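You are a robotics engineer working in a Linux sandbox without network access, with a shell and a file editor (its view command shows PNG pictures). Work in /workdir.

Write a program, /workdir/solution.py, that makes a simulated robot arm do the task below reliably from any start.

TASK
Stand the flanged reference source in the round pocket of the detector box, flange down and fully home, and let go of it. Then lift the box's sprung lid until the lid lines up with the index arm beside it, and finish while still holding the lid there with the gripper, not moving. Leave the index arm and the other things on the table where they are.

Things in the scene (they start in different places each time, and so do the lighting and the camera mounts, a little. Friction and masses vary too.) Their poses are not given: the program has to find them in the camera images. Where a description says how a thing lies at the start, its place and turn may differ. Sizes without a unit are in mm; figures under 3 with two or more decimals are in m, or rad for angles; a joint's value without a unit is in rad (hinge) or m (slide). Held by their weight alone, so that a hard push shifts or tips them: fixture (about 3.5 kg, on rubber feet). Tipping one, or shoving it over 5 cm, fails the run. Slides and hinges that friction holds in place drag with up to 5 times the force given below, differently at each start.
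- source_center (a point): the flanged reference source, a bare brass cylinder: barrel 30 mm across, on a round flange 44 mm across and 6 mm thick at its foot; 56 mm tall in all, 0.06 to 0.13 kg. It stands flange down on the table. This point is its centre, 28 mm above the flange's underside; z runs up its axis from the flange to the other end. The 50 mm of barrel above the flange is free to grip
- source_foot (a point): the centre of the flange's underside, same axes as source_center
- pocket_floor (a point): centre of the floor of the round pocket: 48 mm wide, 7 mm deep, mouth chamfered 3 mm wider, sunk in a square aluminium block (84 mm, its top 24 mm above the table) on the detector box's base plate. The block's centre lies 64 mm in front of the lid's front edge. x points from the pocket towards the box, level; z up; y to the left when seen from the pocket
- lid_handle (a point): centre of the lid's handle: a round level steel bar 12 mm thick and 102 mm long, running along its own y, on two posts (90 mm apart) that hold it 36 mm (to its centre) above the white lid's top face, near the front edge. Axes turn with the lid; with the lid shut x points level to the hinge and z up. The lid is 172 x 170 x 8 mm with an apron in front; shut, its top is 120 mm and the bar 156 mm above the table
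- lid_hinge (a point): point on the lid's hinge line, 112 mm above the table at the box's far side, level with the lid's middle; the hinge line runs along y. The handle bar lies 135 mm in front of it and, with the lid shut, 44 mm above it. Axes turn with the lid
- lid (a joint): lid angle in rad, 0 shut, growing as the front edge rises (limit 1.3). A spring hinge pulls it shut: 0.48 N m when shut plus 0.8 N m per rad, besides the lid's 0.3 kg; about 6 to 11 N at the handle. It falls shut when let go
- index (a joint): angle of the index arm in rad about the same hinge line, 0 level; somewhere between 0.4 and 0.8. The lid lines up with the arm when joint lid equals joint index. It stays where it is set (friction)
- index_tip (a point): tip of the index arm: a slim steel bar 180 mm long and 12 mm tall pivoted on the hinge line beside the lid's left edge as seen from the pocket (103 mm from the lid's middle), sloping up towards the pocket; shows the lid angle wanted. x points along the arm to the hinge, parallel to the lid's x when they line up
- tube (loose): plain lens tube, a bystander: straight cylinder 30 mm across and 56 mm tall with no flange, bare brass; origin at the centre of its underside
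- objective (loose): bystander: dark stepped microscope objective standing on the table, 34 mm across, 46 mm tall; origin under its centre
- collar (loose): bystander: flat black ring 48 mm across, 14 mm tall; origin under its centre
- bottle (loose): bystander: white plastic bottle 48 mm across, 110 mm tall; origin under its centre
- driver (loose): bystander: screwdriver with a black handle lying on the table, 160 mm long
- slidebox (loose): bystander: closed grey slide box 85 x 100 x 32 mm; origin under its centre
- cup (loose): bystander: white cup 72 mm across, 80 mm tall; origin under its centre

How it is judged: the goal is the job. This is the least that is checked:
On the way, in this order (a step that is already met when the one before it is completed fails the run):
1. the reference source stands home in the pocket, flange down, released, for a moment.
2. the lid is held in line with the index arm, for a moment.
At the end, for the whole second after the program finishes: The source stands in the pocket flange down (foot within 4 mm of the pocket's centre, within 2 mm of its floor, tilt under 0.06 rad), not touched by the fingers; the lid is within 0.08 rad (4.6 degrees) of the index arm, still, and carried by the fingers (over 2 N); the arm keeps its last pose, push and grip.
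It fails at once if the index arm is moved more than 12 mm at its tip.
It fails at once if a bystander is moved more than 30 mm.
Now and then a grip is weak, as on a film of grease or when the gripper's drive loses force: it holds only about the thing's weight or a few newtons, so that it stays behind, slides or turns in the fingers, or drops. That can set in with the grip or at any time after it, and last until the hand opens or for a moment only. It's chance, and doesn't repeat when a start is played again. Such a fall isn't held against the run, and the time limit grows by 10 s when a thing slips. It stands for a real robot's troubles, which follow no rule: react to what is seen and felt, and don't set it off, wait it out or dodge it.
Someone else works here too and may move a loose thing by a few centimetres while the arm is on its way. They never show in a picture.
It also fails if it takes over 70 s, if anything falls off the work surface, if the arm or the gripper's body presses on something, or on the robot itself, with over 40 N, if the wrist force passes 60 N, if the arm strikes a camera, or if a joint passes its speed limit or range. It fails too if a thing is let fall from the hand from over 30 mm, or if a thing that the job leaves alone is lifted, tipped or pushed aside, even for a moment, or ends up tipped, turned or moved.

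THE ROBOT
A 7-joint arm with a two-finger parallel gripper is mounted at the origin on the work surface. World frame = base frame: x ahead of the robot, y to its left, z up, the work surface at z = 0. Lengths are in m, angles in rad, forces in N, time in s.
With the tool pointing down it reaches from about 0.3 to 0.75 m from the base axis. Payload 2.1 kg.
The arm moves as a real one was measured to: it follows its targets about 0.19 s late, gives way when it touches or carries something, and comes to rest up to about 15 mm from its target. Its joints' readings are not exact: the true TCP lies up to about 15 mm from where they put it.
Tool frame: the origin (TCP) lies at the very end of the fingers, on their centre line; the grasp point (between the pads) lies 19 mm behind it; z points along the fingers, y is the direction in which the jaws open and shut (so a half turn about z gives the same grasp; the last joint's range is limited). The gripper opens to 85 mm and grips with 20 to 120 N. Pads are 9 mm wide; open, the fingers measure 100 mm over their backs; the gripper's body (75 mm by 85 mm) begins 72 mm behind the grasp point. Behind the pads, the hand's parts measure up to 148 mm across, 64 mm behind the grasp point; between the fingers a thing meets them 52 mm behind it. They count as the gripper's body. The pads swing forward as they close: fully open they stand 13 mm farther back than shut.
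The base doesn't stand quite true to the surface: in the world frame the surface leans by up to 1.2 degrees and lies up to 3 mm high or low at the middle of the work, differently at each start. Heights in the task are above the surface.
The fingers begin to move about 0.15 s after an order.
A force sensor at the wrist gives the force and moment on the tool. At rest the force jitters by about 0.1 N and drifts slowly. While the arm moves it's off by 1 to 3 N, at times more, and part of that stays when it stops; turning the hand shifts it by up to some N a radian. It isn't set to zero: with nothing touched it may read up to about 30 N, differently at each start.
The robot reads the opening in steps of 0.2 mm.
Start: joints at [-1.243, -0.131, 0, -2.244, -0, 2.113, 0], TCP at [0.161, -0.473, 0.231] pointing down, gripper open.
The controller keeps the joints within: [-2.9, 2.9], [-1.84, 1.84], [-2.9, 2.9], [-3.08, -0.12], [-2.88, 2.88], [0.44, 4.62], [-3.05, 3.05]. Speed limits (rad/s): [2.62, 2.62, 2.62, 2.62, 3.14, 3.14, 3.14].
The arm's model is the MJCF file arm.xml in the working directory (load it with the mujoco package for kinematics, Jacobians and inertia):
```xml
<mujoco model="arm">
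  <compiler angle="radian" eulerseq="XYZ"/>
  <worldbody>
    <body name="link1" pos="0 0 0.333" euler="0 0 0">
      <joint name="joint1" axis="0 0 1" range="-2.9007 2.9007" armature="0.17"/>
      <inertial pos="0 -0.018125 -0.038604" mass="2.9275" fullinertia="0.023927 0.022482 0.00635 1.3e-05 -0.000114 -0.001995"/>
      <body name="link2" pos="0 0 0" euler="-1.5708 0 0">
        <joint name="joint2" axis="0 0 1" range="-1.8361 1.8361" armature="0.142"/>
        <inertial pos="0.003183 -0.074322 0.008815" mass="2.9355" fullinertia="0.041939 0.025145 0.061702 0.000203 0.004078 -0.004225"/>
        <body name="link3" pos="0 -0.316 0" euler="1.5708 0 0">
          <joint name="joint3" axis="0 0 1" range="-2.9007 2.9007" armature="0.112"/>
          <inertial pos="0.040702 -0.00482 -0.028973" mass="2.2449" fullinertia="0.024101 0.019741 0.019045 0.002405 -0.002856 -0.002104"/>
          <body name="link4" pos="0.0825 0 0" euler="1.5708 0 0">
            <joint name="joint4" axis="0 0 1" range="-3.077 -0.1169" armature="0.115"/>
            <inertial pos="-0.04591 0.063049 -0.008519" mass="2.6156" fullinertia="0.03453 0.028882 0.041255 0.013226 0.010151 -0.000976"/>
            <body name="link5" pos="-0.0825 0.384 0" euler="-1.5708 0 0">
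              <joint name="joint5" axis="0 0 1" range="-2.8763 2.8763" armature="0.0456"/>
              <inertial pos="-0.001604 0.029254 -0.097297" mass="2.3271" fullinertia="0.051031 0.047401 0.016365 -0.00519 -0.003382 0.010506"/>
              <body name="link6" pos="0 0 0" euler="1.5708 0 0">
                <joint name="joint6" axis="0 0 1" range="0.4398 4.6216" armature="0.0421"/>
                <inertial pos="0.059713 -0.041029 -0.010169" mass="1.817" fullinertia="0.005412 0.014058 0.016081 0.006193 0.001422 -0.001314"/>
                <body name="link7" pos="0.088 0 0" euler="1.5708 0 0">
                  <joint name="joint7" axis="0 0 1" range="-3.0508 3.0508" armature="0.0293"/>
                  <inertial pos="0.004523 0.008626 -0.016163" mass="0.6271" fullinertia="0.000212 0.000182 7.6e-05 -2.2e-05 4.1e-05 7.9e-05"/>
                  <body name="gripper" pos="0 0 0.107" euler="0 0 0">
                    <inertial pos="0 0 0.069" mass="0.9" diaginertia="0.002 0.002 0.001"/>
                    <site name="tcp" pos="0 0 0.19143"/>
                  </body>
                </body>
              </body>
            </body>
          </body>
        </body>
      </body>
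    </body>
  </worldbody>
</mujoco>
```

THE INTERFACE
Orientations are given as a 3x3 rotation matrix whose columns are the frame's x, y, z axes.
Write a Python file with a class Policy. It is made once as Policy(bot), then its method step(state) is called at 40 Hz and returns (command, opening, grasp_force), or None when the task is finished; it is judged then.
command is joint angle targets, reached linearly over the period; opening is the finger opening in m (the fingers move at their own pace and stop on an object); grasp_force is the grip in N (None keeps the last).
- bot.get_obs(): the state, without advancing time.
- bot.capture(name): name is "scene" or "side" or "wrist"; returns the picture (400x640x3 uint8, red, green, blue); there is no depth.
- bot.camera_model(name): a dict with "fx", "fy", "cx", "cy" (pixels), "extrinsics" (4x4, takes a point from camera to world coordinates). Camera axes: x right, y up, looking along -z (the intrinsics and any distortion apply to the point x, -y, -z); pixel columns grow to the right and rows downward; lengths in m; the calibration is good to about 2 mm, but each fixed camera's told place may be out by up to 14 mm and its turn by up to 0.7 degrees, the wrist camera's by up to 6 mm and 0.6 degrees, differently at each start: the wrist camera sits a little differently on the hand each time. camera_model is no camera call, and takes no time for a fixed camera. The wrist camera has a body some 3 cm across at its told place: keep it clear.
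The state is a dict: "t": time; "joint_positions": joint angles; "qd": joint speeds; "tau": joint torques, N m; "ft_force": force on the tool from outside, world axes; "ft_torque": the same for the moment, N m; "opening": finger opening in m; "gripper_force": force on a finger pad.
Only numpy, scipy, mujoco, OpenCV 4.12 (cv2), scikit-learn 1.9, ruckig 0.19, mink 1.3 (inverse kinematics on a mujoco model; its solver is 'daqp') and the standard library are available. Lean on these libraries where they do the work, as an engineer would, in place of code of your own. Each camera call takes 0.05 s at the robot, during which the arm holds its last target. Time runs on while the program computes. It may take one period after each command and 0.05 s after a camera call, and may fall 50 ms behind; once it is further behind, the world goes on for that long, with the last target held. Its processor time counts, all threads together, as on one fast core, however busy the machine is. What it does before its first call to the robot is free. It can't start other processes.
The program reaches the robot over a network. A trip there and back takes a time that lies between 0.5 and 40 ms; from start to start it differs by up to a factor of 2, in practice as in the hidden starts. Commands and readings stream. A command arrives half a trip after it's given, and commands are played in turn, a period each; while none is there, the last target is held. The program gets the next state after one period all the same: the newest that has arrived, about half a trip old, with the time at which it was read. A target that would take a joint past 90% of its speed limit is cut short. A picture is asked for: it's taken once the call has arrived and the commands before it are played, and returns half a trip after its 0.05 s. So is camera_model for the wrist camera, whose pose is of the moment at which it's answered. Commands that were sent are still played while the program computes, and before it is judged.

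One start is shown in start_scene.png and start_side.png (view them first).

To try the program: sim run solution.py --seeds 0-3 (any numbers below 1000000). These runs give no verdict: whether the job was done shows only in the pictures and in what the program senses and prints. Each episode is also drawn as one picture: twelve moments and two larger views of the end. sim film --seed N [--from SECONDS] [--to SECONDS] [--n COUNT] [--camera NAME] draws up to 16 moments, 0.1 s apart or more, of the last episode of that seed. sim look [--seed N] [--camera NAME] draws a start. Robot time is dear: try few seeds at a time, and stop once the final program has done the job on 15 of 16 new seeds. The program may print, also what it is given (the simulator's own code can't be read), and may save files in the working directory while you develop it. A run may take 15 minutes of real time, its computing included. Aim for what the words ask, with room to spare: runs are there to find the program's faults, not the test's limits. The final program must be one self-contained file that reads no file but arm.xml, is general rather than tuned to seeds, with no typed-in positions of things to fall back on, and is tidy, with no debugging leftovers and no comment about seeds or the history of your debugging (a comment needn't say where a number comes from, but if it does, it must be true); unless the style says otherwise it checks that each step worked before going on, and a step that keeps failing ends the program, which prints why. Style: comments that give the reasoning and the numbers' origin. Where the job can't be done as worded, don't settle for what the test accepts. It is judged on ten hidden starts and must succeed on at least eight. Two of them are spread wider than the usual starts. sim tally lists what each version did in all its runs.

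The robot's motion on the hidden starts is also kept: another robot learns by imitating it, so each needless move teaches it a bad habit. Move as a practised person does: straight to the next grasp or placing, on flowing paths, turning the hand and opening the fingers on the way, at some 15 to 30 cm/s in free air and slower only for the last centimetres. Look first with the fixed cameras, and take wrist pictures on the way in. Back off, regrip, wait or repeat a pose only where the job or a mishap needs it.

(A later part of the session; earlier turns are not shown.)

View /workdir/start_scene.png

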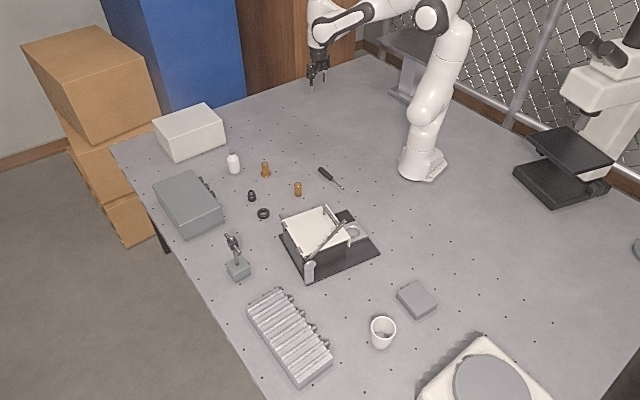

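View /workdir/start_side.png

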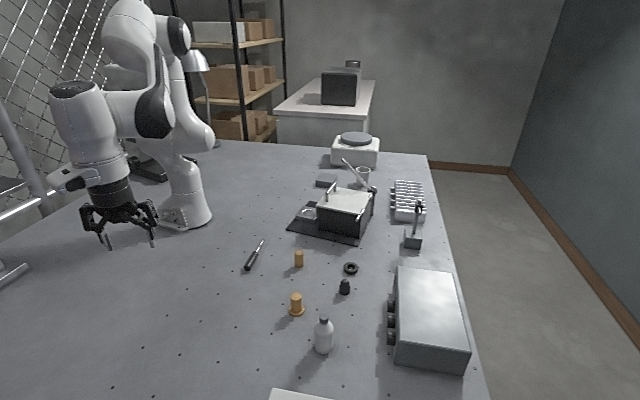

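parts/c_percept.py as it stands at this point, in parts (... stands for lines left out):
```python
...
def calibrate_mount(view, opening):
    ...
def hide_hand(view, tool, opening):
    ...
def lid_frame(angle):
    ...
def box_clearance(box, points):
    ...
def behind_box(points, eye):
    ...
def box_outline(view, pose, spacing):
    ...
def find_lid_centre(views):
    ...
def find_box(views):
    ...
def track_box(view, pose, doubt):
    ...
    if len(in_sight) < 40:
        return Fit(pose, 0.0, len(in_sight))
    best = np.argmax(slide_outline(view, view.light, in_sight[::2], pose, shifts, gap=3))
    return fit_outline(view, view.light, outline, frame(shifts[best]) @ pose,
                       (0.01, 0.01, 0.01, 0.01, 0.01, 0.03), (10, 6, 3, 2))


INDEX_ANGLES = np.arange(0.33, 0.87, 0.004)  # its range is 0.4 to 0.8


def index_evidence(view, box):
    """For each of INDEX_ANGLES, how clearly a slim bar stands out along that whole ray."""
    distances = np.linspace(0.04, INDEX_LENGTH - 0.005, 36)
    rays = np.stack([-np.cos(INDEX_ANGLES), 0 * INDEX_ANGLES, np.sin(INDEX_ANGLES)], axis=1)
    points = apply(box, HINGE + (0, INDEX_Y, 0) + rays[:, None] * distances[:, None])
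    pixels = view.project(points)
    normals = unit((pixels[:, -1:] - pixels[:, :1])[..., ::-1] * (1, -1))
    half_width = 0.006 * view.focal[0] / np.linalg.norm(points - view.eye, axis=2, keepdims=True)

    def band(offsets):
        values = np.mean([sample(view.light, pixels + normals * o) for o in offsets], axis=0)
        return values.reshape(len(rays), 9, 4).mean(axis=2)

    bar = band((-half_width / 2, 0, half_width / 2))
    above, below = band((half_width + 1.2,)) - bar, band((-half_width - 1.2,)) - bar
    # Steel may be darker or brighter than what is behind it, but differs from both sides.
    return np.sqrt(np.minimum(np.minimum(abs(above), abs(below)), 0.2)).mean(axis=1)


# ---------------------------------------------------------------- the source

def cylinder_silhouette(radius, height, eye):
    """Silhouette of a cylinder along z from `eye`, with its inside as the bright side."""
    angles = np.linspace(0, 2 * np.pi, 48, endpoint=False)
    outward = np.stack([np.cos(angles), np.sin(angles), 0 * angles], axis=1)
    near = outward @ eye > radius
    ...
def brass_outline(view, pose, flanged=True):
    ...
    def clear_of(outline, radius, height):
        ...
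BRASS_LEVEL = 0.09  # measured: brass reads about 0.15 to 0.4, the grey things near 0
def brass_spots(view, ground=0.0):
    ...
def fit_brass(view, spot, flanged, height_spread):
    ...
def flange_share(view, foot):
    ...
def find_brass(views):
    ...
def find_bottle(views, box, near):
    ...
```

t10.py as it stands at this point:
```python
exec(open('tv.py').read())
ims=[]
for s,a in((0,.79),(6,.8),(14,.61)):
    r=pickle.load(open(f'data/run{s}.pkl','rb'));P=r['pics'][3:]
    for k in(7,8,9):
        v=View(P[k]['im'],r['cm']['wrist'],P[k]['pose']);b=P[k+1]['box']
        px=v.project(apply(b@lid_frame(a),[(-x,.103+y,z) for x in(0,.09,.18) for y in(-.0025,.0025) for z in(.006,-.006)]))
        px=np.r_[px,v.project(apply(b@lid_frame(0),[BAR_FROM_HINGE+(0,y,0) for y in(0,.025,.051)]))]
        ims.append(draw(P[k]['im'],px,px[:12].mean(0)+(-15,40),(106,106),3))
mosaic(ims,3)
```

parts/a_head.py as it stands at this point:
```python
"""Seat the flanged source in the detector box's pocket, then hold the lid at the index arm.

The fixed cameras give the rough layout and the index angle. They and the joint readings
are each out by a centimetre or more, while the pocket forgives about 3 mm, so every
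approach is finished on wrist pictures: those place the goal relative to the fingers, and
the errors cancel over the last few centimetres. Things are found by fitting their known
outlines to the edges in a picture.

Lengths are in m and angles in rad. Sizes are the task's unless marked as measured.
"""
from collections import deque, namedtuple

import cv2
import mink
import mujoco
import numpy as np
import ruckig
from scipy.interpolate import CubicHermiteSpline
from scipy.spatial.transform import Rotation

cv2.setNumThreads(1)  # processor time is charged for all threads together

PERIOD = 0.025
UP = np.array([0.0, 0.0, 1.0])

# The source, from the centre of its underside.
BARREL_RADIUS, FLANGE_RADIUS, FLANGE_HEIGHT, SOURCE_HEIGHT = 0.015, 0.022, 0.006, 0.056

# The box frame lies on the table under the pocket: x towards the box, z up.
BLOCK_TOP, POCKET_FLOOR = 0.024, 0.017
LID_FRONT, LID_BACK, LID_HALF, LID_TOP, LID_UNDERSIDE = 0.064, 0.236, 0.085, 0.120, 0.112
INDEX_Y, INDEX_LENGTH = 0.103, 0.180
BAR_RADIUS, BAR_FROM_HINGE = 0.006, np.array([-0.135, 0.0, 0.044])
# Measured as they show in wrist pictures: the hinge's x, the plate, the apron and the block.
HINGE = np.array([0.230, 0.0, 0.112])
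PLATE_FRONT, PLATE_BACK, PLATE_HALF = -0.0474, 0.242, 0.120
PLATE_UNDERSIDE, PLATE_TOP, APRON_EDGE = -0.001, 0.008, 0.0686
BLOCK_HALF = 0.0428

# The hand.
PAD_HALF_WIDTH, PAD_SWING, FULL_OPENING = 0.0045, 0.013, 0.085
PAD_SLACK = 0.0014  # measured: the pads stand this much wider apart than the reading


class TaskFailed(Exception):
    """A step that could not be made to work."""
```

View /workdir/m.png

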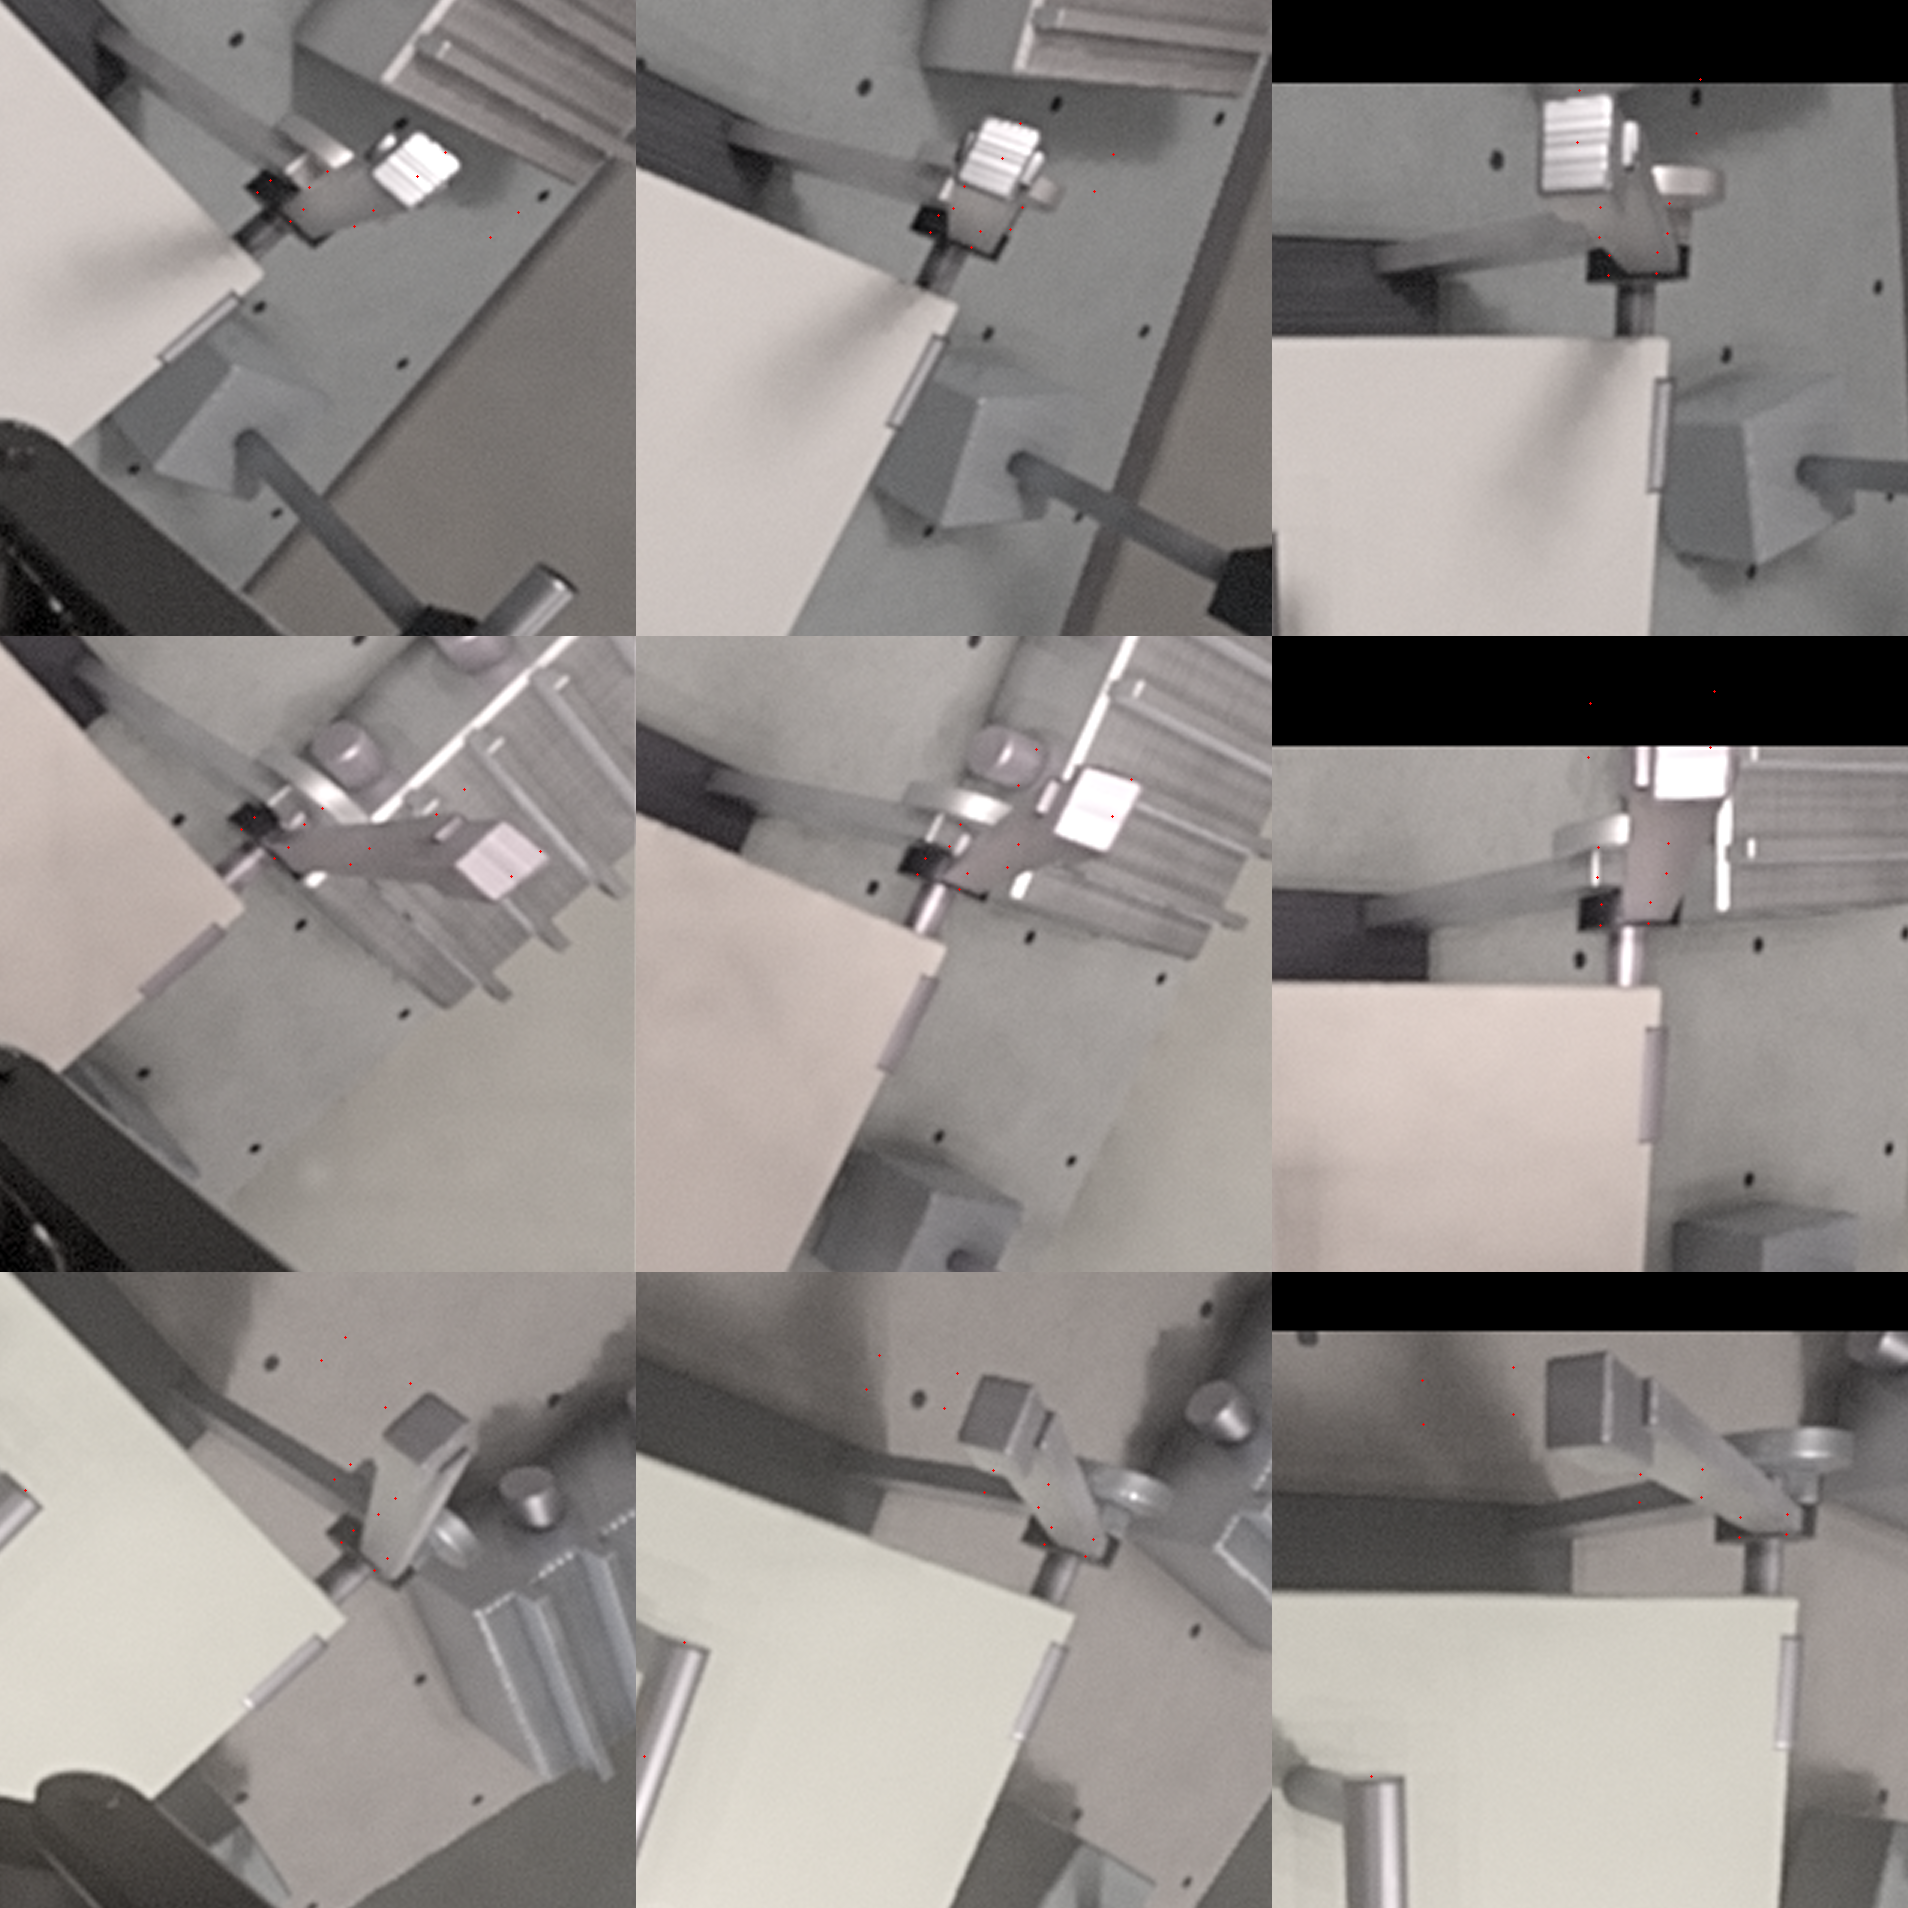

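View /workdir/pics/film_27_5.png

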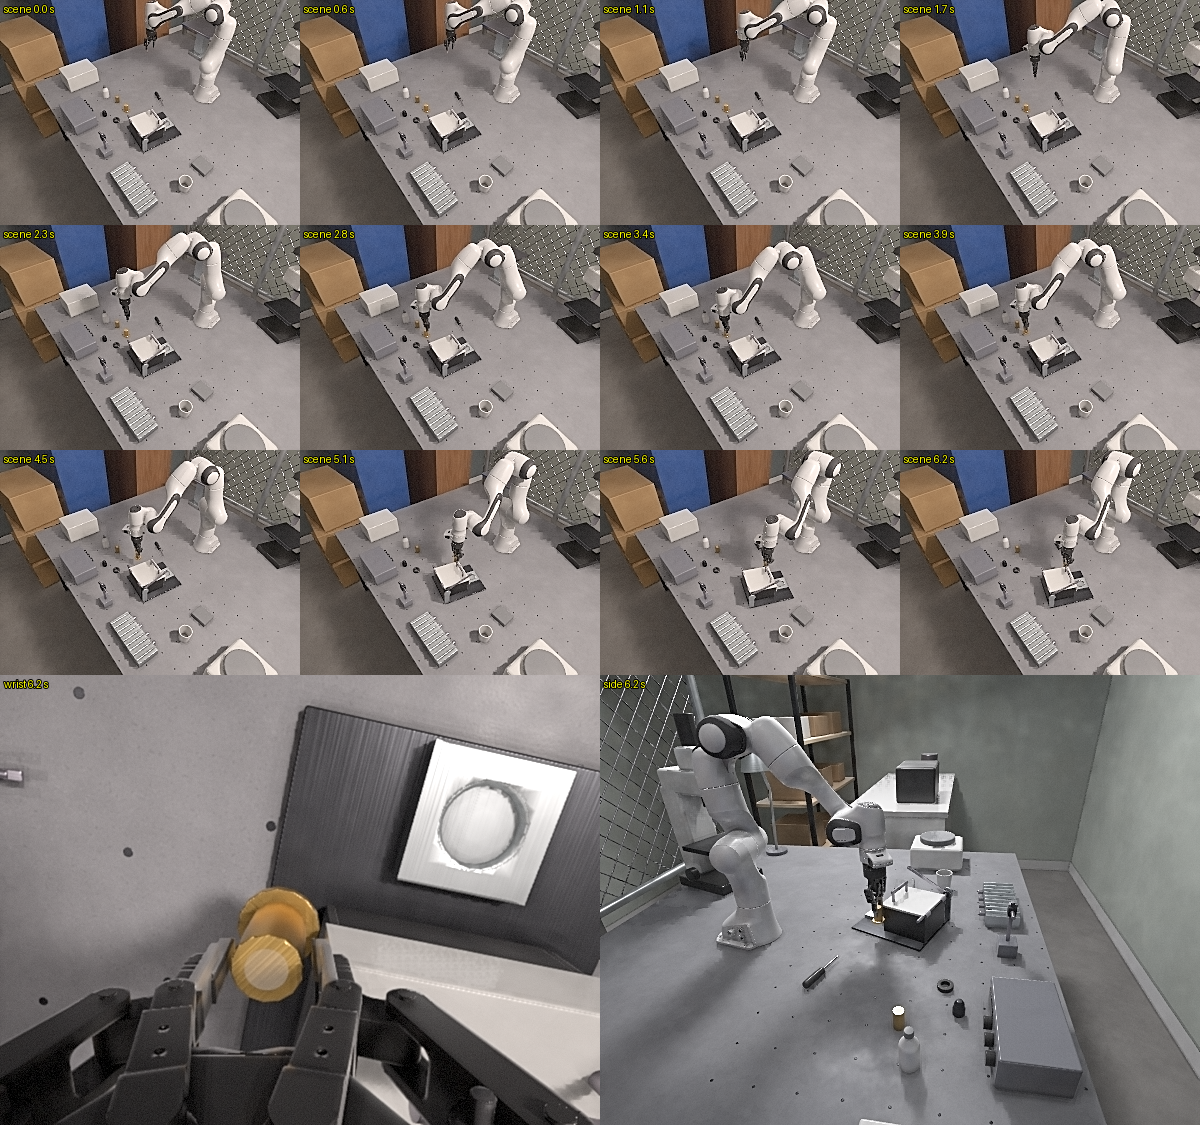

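```bash
cd /workdir; python - <<'E'
s=open('parts/c_percept.py').read()
s=s.replace("np.arange(0.33, 0.87, 0.004)","np.arange(0.34, 0.86, 0.002)").replace("def index_evidence(","def index_from_afar(")
s=s.replace('''# ---------------------------------------------------------------- the source''','''def index_from_near(view, box):
    """For each of INDEX_ANGLES, how well the index arm's edges match a wrist picture.

    On the way to the handle the camera sees the arm almost end on, and 0.01 rad moves the
    tip by several pixels.
    """
    edges = []
    # Measured: the bar ends in a flat finger. Each row is start, end, half width, half height.
    for x0, x1, y, z, spacing in ((-0.06, -0.155, 0.0025, 0.006, 0.095 / 8),
                                  (-0.16, -INDEX_LENGTH, 0.004, 0.003, 0.02 / 4)):
        edges += [edge((x0, a * y, b * z), (x1, a * y, b * z), (0, a, b), spacing)
                  for a in (1, -1) for b in (1, -1)]
    for side in (1, -1):
        edges += [edge((x1, -y, side * z), (x1, y, side * z), UP, y / 4),
                  edge((x1, side * y, -z), (x1, side * y, z), (0, 1, 0), z / 4)]
    outline = np.concatenate(edges)
    turns = box[:3, :3] @ Rotation.from_rotvec(np.outer(INDEX_ANGLES, (0, 1, 0))).as_matrix()
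    points, along = (outline[:, k] @ turns.transpose(0, 2, 1) for k in (0, 1))
    points += apply(box, HINGE + (0, INDEX_Y, 0))
    pixels = view.project(points)
    normals = 1.5 * unit((view.project(points + 1e-4 * along) - pixels)[..., ::-1] * (1, -1))
    millimetre = view.project(points + 0.001 * box[:3, 1]) - pixels
    scores = []
    for aside in (-1.4, -0.7, 0, 0.7, 1.4):  # the box's fit is good to about a millimetre
        at = pixels + aside * millimetre
        rise = sample(view.light, at + normals) - sample(view.light, at - normals)
        # Steel has no sure bright side, so each run of four samples takes its own.
        runs = np.abs(rise.reshape(len(turns), -1, 4).mean(axis=2))
        scores.append(np.minimum(runs, 0.12) * view.sees(at[:, ::4]))
    return np.mean(scores, axis=2).max(axis=0) / 0.12


# ---------------------------------------------------------------- the source''')
open('parts/c_percept.py','w').write(s)
E
sed -i 's/HINGE = np.array(\[0.230/HINGE = np.array([0.232/' parts/a_head.py
cat > t11.py <<'E'
exec(open('tv.py').read())
ims=[]
for s in map(int,sys.argv[1:]):
    r=pickle.load(open(f'data/run{s}.pkl','rb'));P=[p for p in r['pics'] if 'pose' in p and not p['w'] and -1.7<yaw_of(np.linalg.inv(p['box'])@p['tool'])<-.6 and p['t']>5][-3:]
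    pl=np.full((400,400,3),255,'u1');V=[View(p['im'],r['cm'][p['name']]) for p in r['pics'][:2]];far=sum(index_from_afar(v,b) for v,b in zip(V,find_box(V)))
    cv2.polylines(pl,[np.c_[np.arange(260)*1.5,400-far*500].astype('i4')],False,(0,0,0));out=[]
    for p,c in zip(P,((0,0,255),(0,160,0),(255,0,0))):
        v=View(p['im'],r['cm']['wrist'],p['pose']);hide_hand(v,p['tool'],p['opening']);b=track_box(v,p['box'],.012).pose
        t=time.process_time();e=index_from_near(v,b);t=time.process_time()-t;a=INDEX_ANGLES[e.argmax()];out.append('%.3f (%.2f/%.2f)'%(a,e.max(),e[abs(INDEX_ANGLES-a)>.05].max()))
        px=v.project(apply(b@lid_frame(a),[(-x,.103+y,z) for x in(0,.18) for y in(-.004,.004) for z in(.003,-.003)]))
        ims.append(draw(p['im'],px,px.mean(0),(100,100),2));cv2.polylines(pl,[np.c_[np.arange(260)*1.5,400-e*400].astype('i4')],False,c)
    ims.append(pl);print(s,'far %.3f'%INDEX_ANGLES[far.argmax()],out,round(t,3))
mosaic(ims,4)
E
python t11.py 0 6 14 1
```

View /workdir/m.png

```text
0 far 0.798 ['0.744 (0.80/0.50)', '0.746 (0.77/0.46)', '0.748 (0.64/0.60)'] 0.007
6 far 0.824 ['0.816 (0.72/0.63)', '0.816 (0.71/0.63)', '0.834 (0.46/0.41)'] 0.009
14 far 0.610 ['0.672 (0.64/0.62)', '0.792 (0.60/0.59)', '0.642 (0.51/0.48)'] 0.008
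1 far 0.604 ['0.580 (0.63/0.58)', '0.542 (0.64/0.43)'] 0.008
```

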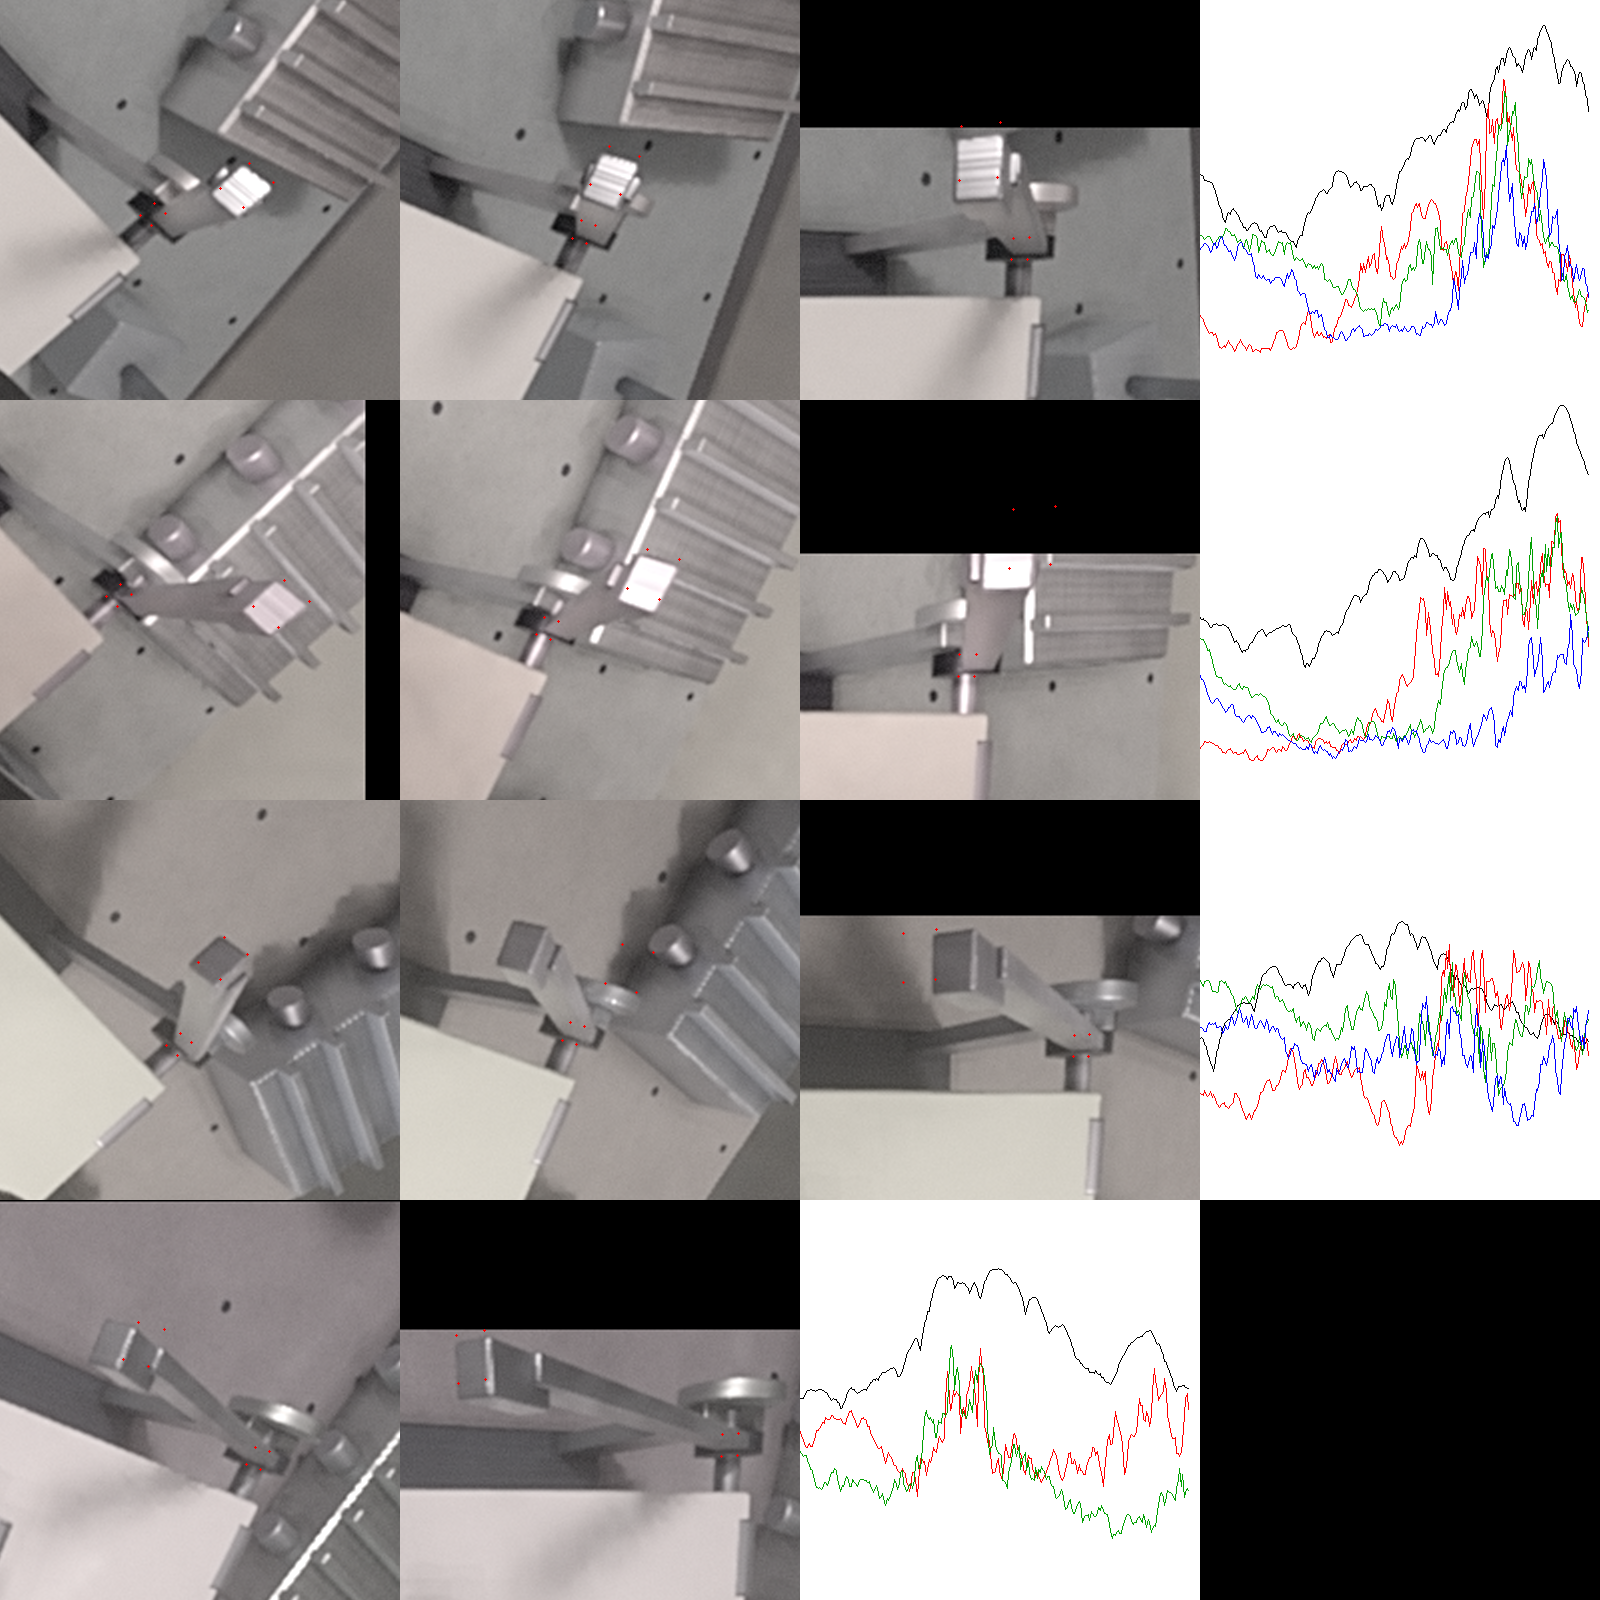

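```bash
cd /workdir; cat > t12.py <<'E'
exec(open('tv.py').read())
from scipy.optimize import differential_evolution as de
S=[]
for s,a in((0,.745),(6,.81),(14,.672),(1,.545)):
    r=pickle.load(open(f'data/run{s}.pkl','rb'));P=[p for p in r['pics'] if 'pose' in p and not p['w'] and -1.7<yaw_of(np.linalg.inv(p['box'])@p['tool'])<-.6 and p['t']>5][-3:];L=[]
    for p in P:
        v=View(p['im'],r['cm']['wrist'],p['pose']);hide_hand(v,p['tool'],p['opening']);b=track_box(v,p['box'],.012).pose;v.pose=np.linalg.inv(b)@v.pose;L.append(v);v.im=p['im']
    S.append((a,L))
def model(g):
    hx,yb,wb,hb,lb,yt,wt,ht,l0,l1,zt=np.array(g)/1e3;E=[]
    for x0,x1,c,y,z,sp,cz in((-.04,-lb,yb,wb,hb,(lb-.04)/8,0),(-l0,-l1,yt,wt,ht,(l1-l0)/4,zt)):
        E+=[edge((x0,c+a*y,cz+b*z),(x1,c+a*y,cz+b*z),UP,sp) for a in(1,-1) for b in(1,-1)]
    for s in(1,-1):E+=[edge((x1,c-y,zt+s*z),(x1,c+y,zt+s*z),UP,y/6),edge((x1,c+s*y,zt-z),(x1,c+s*y,zt+z),UP,z/6),edge((-lb,yb-wb,s*hb),(-lb,yb+wb,s*hb),UP,wb/2)]
    return np.concatenate(E)
def sc(g,full=False):
    o=model(g);tot=[];An=[]
    for a,L in S:
        an=a+np.arange(-.03,.03,.002);T=Rotation.from_rotvec(np.outer(an,(0,1,0))).as_matrix().transpose(0,2,1);p=o[:,0]@T+(g[0]/1e3,0,.112);al=o[:,1]@T
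        for v in L:
            px=v.project(p);n=1.2*unit((v.project(p+1e-4*al)-px)[...,::-1]*(1,-1));r=(sample(v.light,px+n)-sample(v.light,px-n)).reshape(len(an),-1,4).mean(2)
            e=(np.sqrt(np.minimum(abs(r),.3))*v.sees(px[:,::4])).mean(1);tot.append(e.max());An.append(an[e.argmax()])
    return An if full else -np.mean(tot)
r=de(sc,[(227,235),(101,105),(1.5,3.5),(5,7),(150,178),(99,104),(3,5.5),(2,4.5),(140,170),(176,186),(-1,1)],popsize=8,maxiter=70,seed=0,polish=False,tol=1e-4);print(r.x,r.fun,np.array(sc(r.x,1))*10)
o=model(r.x);ims=[]
for v,a in zip([v for _,L in S for v in L],sc(r.x,1)):
    px=v.project(apply(frame((r.x[0]/1e3,0,.112),turn('y',a)),o[:,0]));ims.append(draw(v.im,px,px.mean(0),(60,60),4))
mosaic(ims,4)
for _,L in S:
  for v in L[-2:]:
    c=HINGE+BAR_FROM_HINGE;n=unit(np.cross((0,1,0),c-v.eye));o=np.concatenate([edge(s*n*.006-(0,.035,0),s*n*.006+(0,.035,0),s*n,.003) for s in(1,-1)]);f=fit_outline(v,v.light,o,frame(c),[.01]+[1e-5]*5,(6,3,2));print(P6(f.pose),f.support)
E
time python t12.py
```

View /workdir/m.png

```text
[234.85 104.23   1.94   6.33 165.11 102.13   4.64   3.62 169.98 176.16  -0.47] -0.36643779277801514 [7.41 7.37 7.35 8.14 8.12 8.1  6.58 6.56 6.56 5.23 5.23]
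[ 95.49  -0.   156.    -0.    -0.     0.  ] 1.0
[ 95.59   0.   156.     0.    -0.    -0.  ] 1.0
[ 95.35  -0.   156.    -0.    -0.     0.  ] 0.8461538461538461
[ 95.32   0.   156.     0.    -0.    -0.  ] 0.7272727272727273
[ 95.33  -0.   156.    -0.    -0.     0.  ] 1.0
[ 95.55   0.   156.     0.    -0.    -0.  ] 1.0
[ 95.08  -0.   156.    -0.    -0.     0.  ] 1.0
[ 95.36   0.   156.     0.    -0.    -0.  ] 1.0

real	0m37.530s
user	0m37.865s
sys	0m0.170s
```

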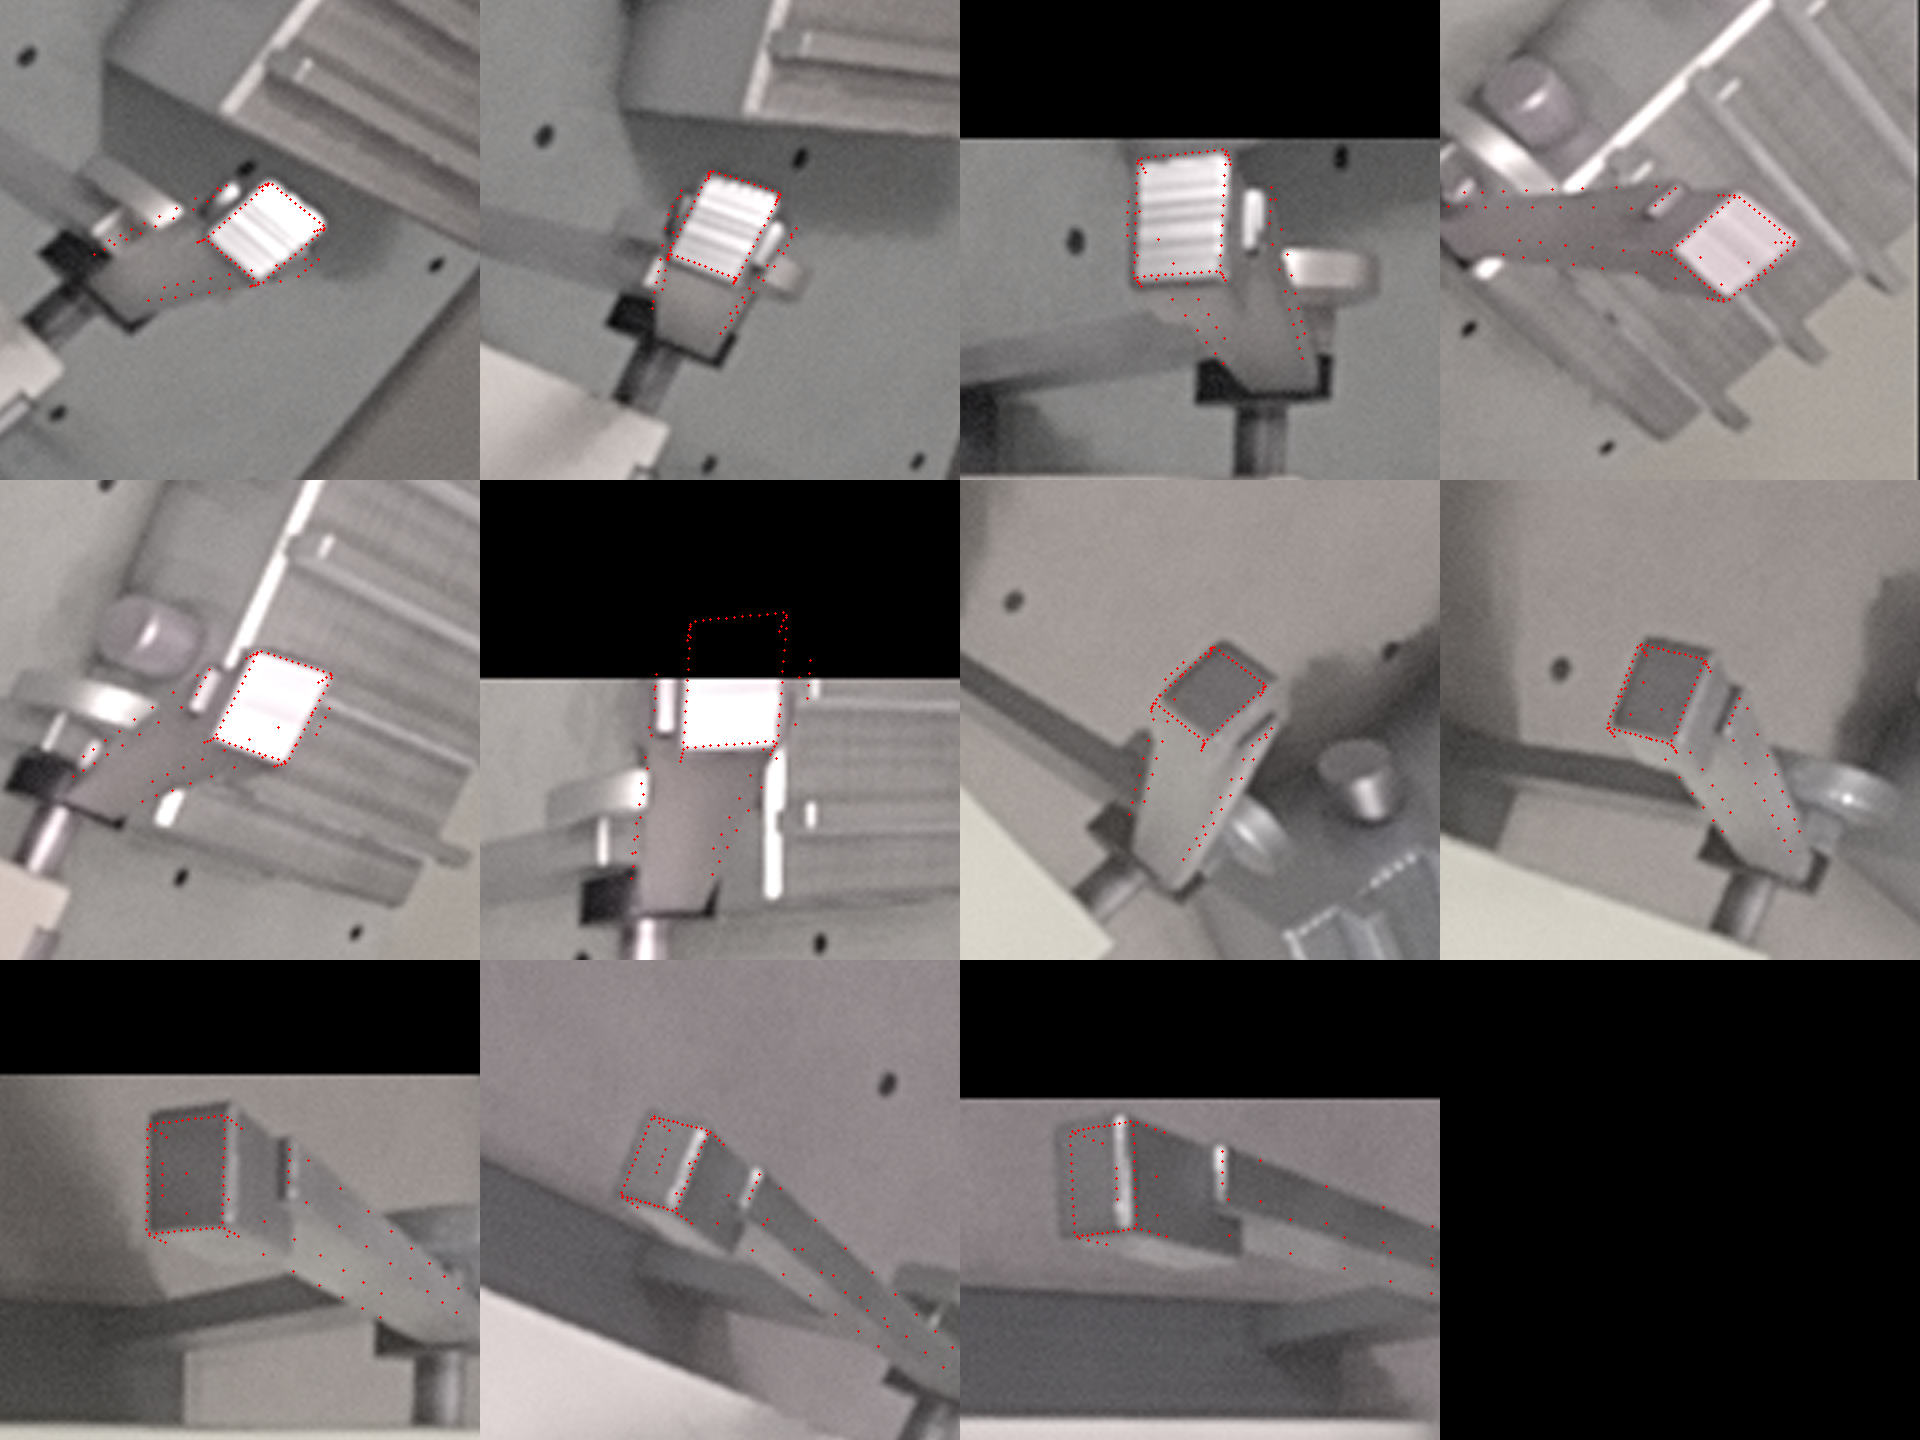

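```bash
cd /workdir; sed -i 's/\[(227,235).*(-1,1)\],popsize=8,maxiter=70/[(230,232),(102.5,104),(1.5,3.5),(5.99,6),(150,172),(100,103),(3.5,5.5),(2.8,4.5),(145,160),(177,182),(-.01,.01)],popsize=8,maxiter=90/' t12.py; python t12.py | head -1
```

View /workdir/m.png

```text
[232.   103.16   2.61   6.   165.57 101.52   4.54   3.58 159.06 177.02  -0.01] -0.35121262073516846 [7.49 7.45 7.47 8.2  8.18 8.18 6.68 6.68 6.7  5.37 5.39]
```

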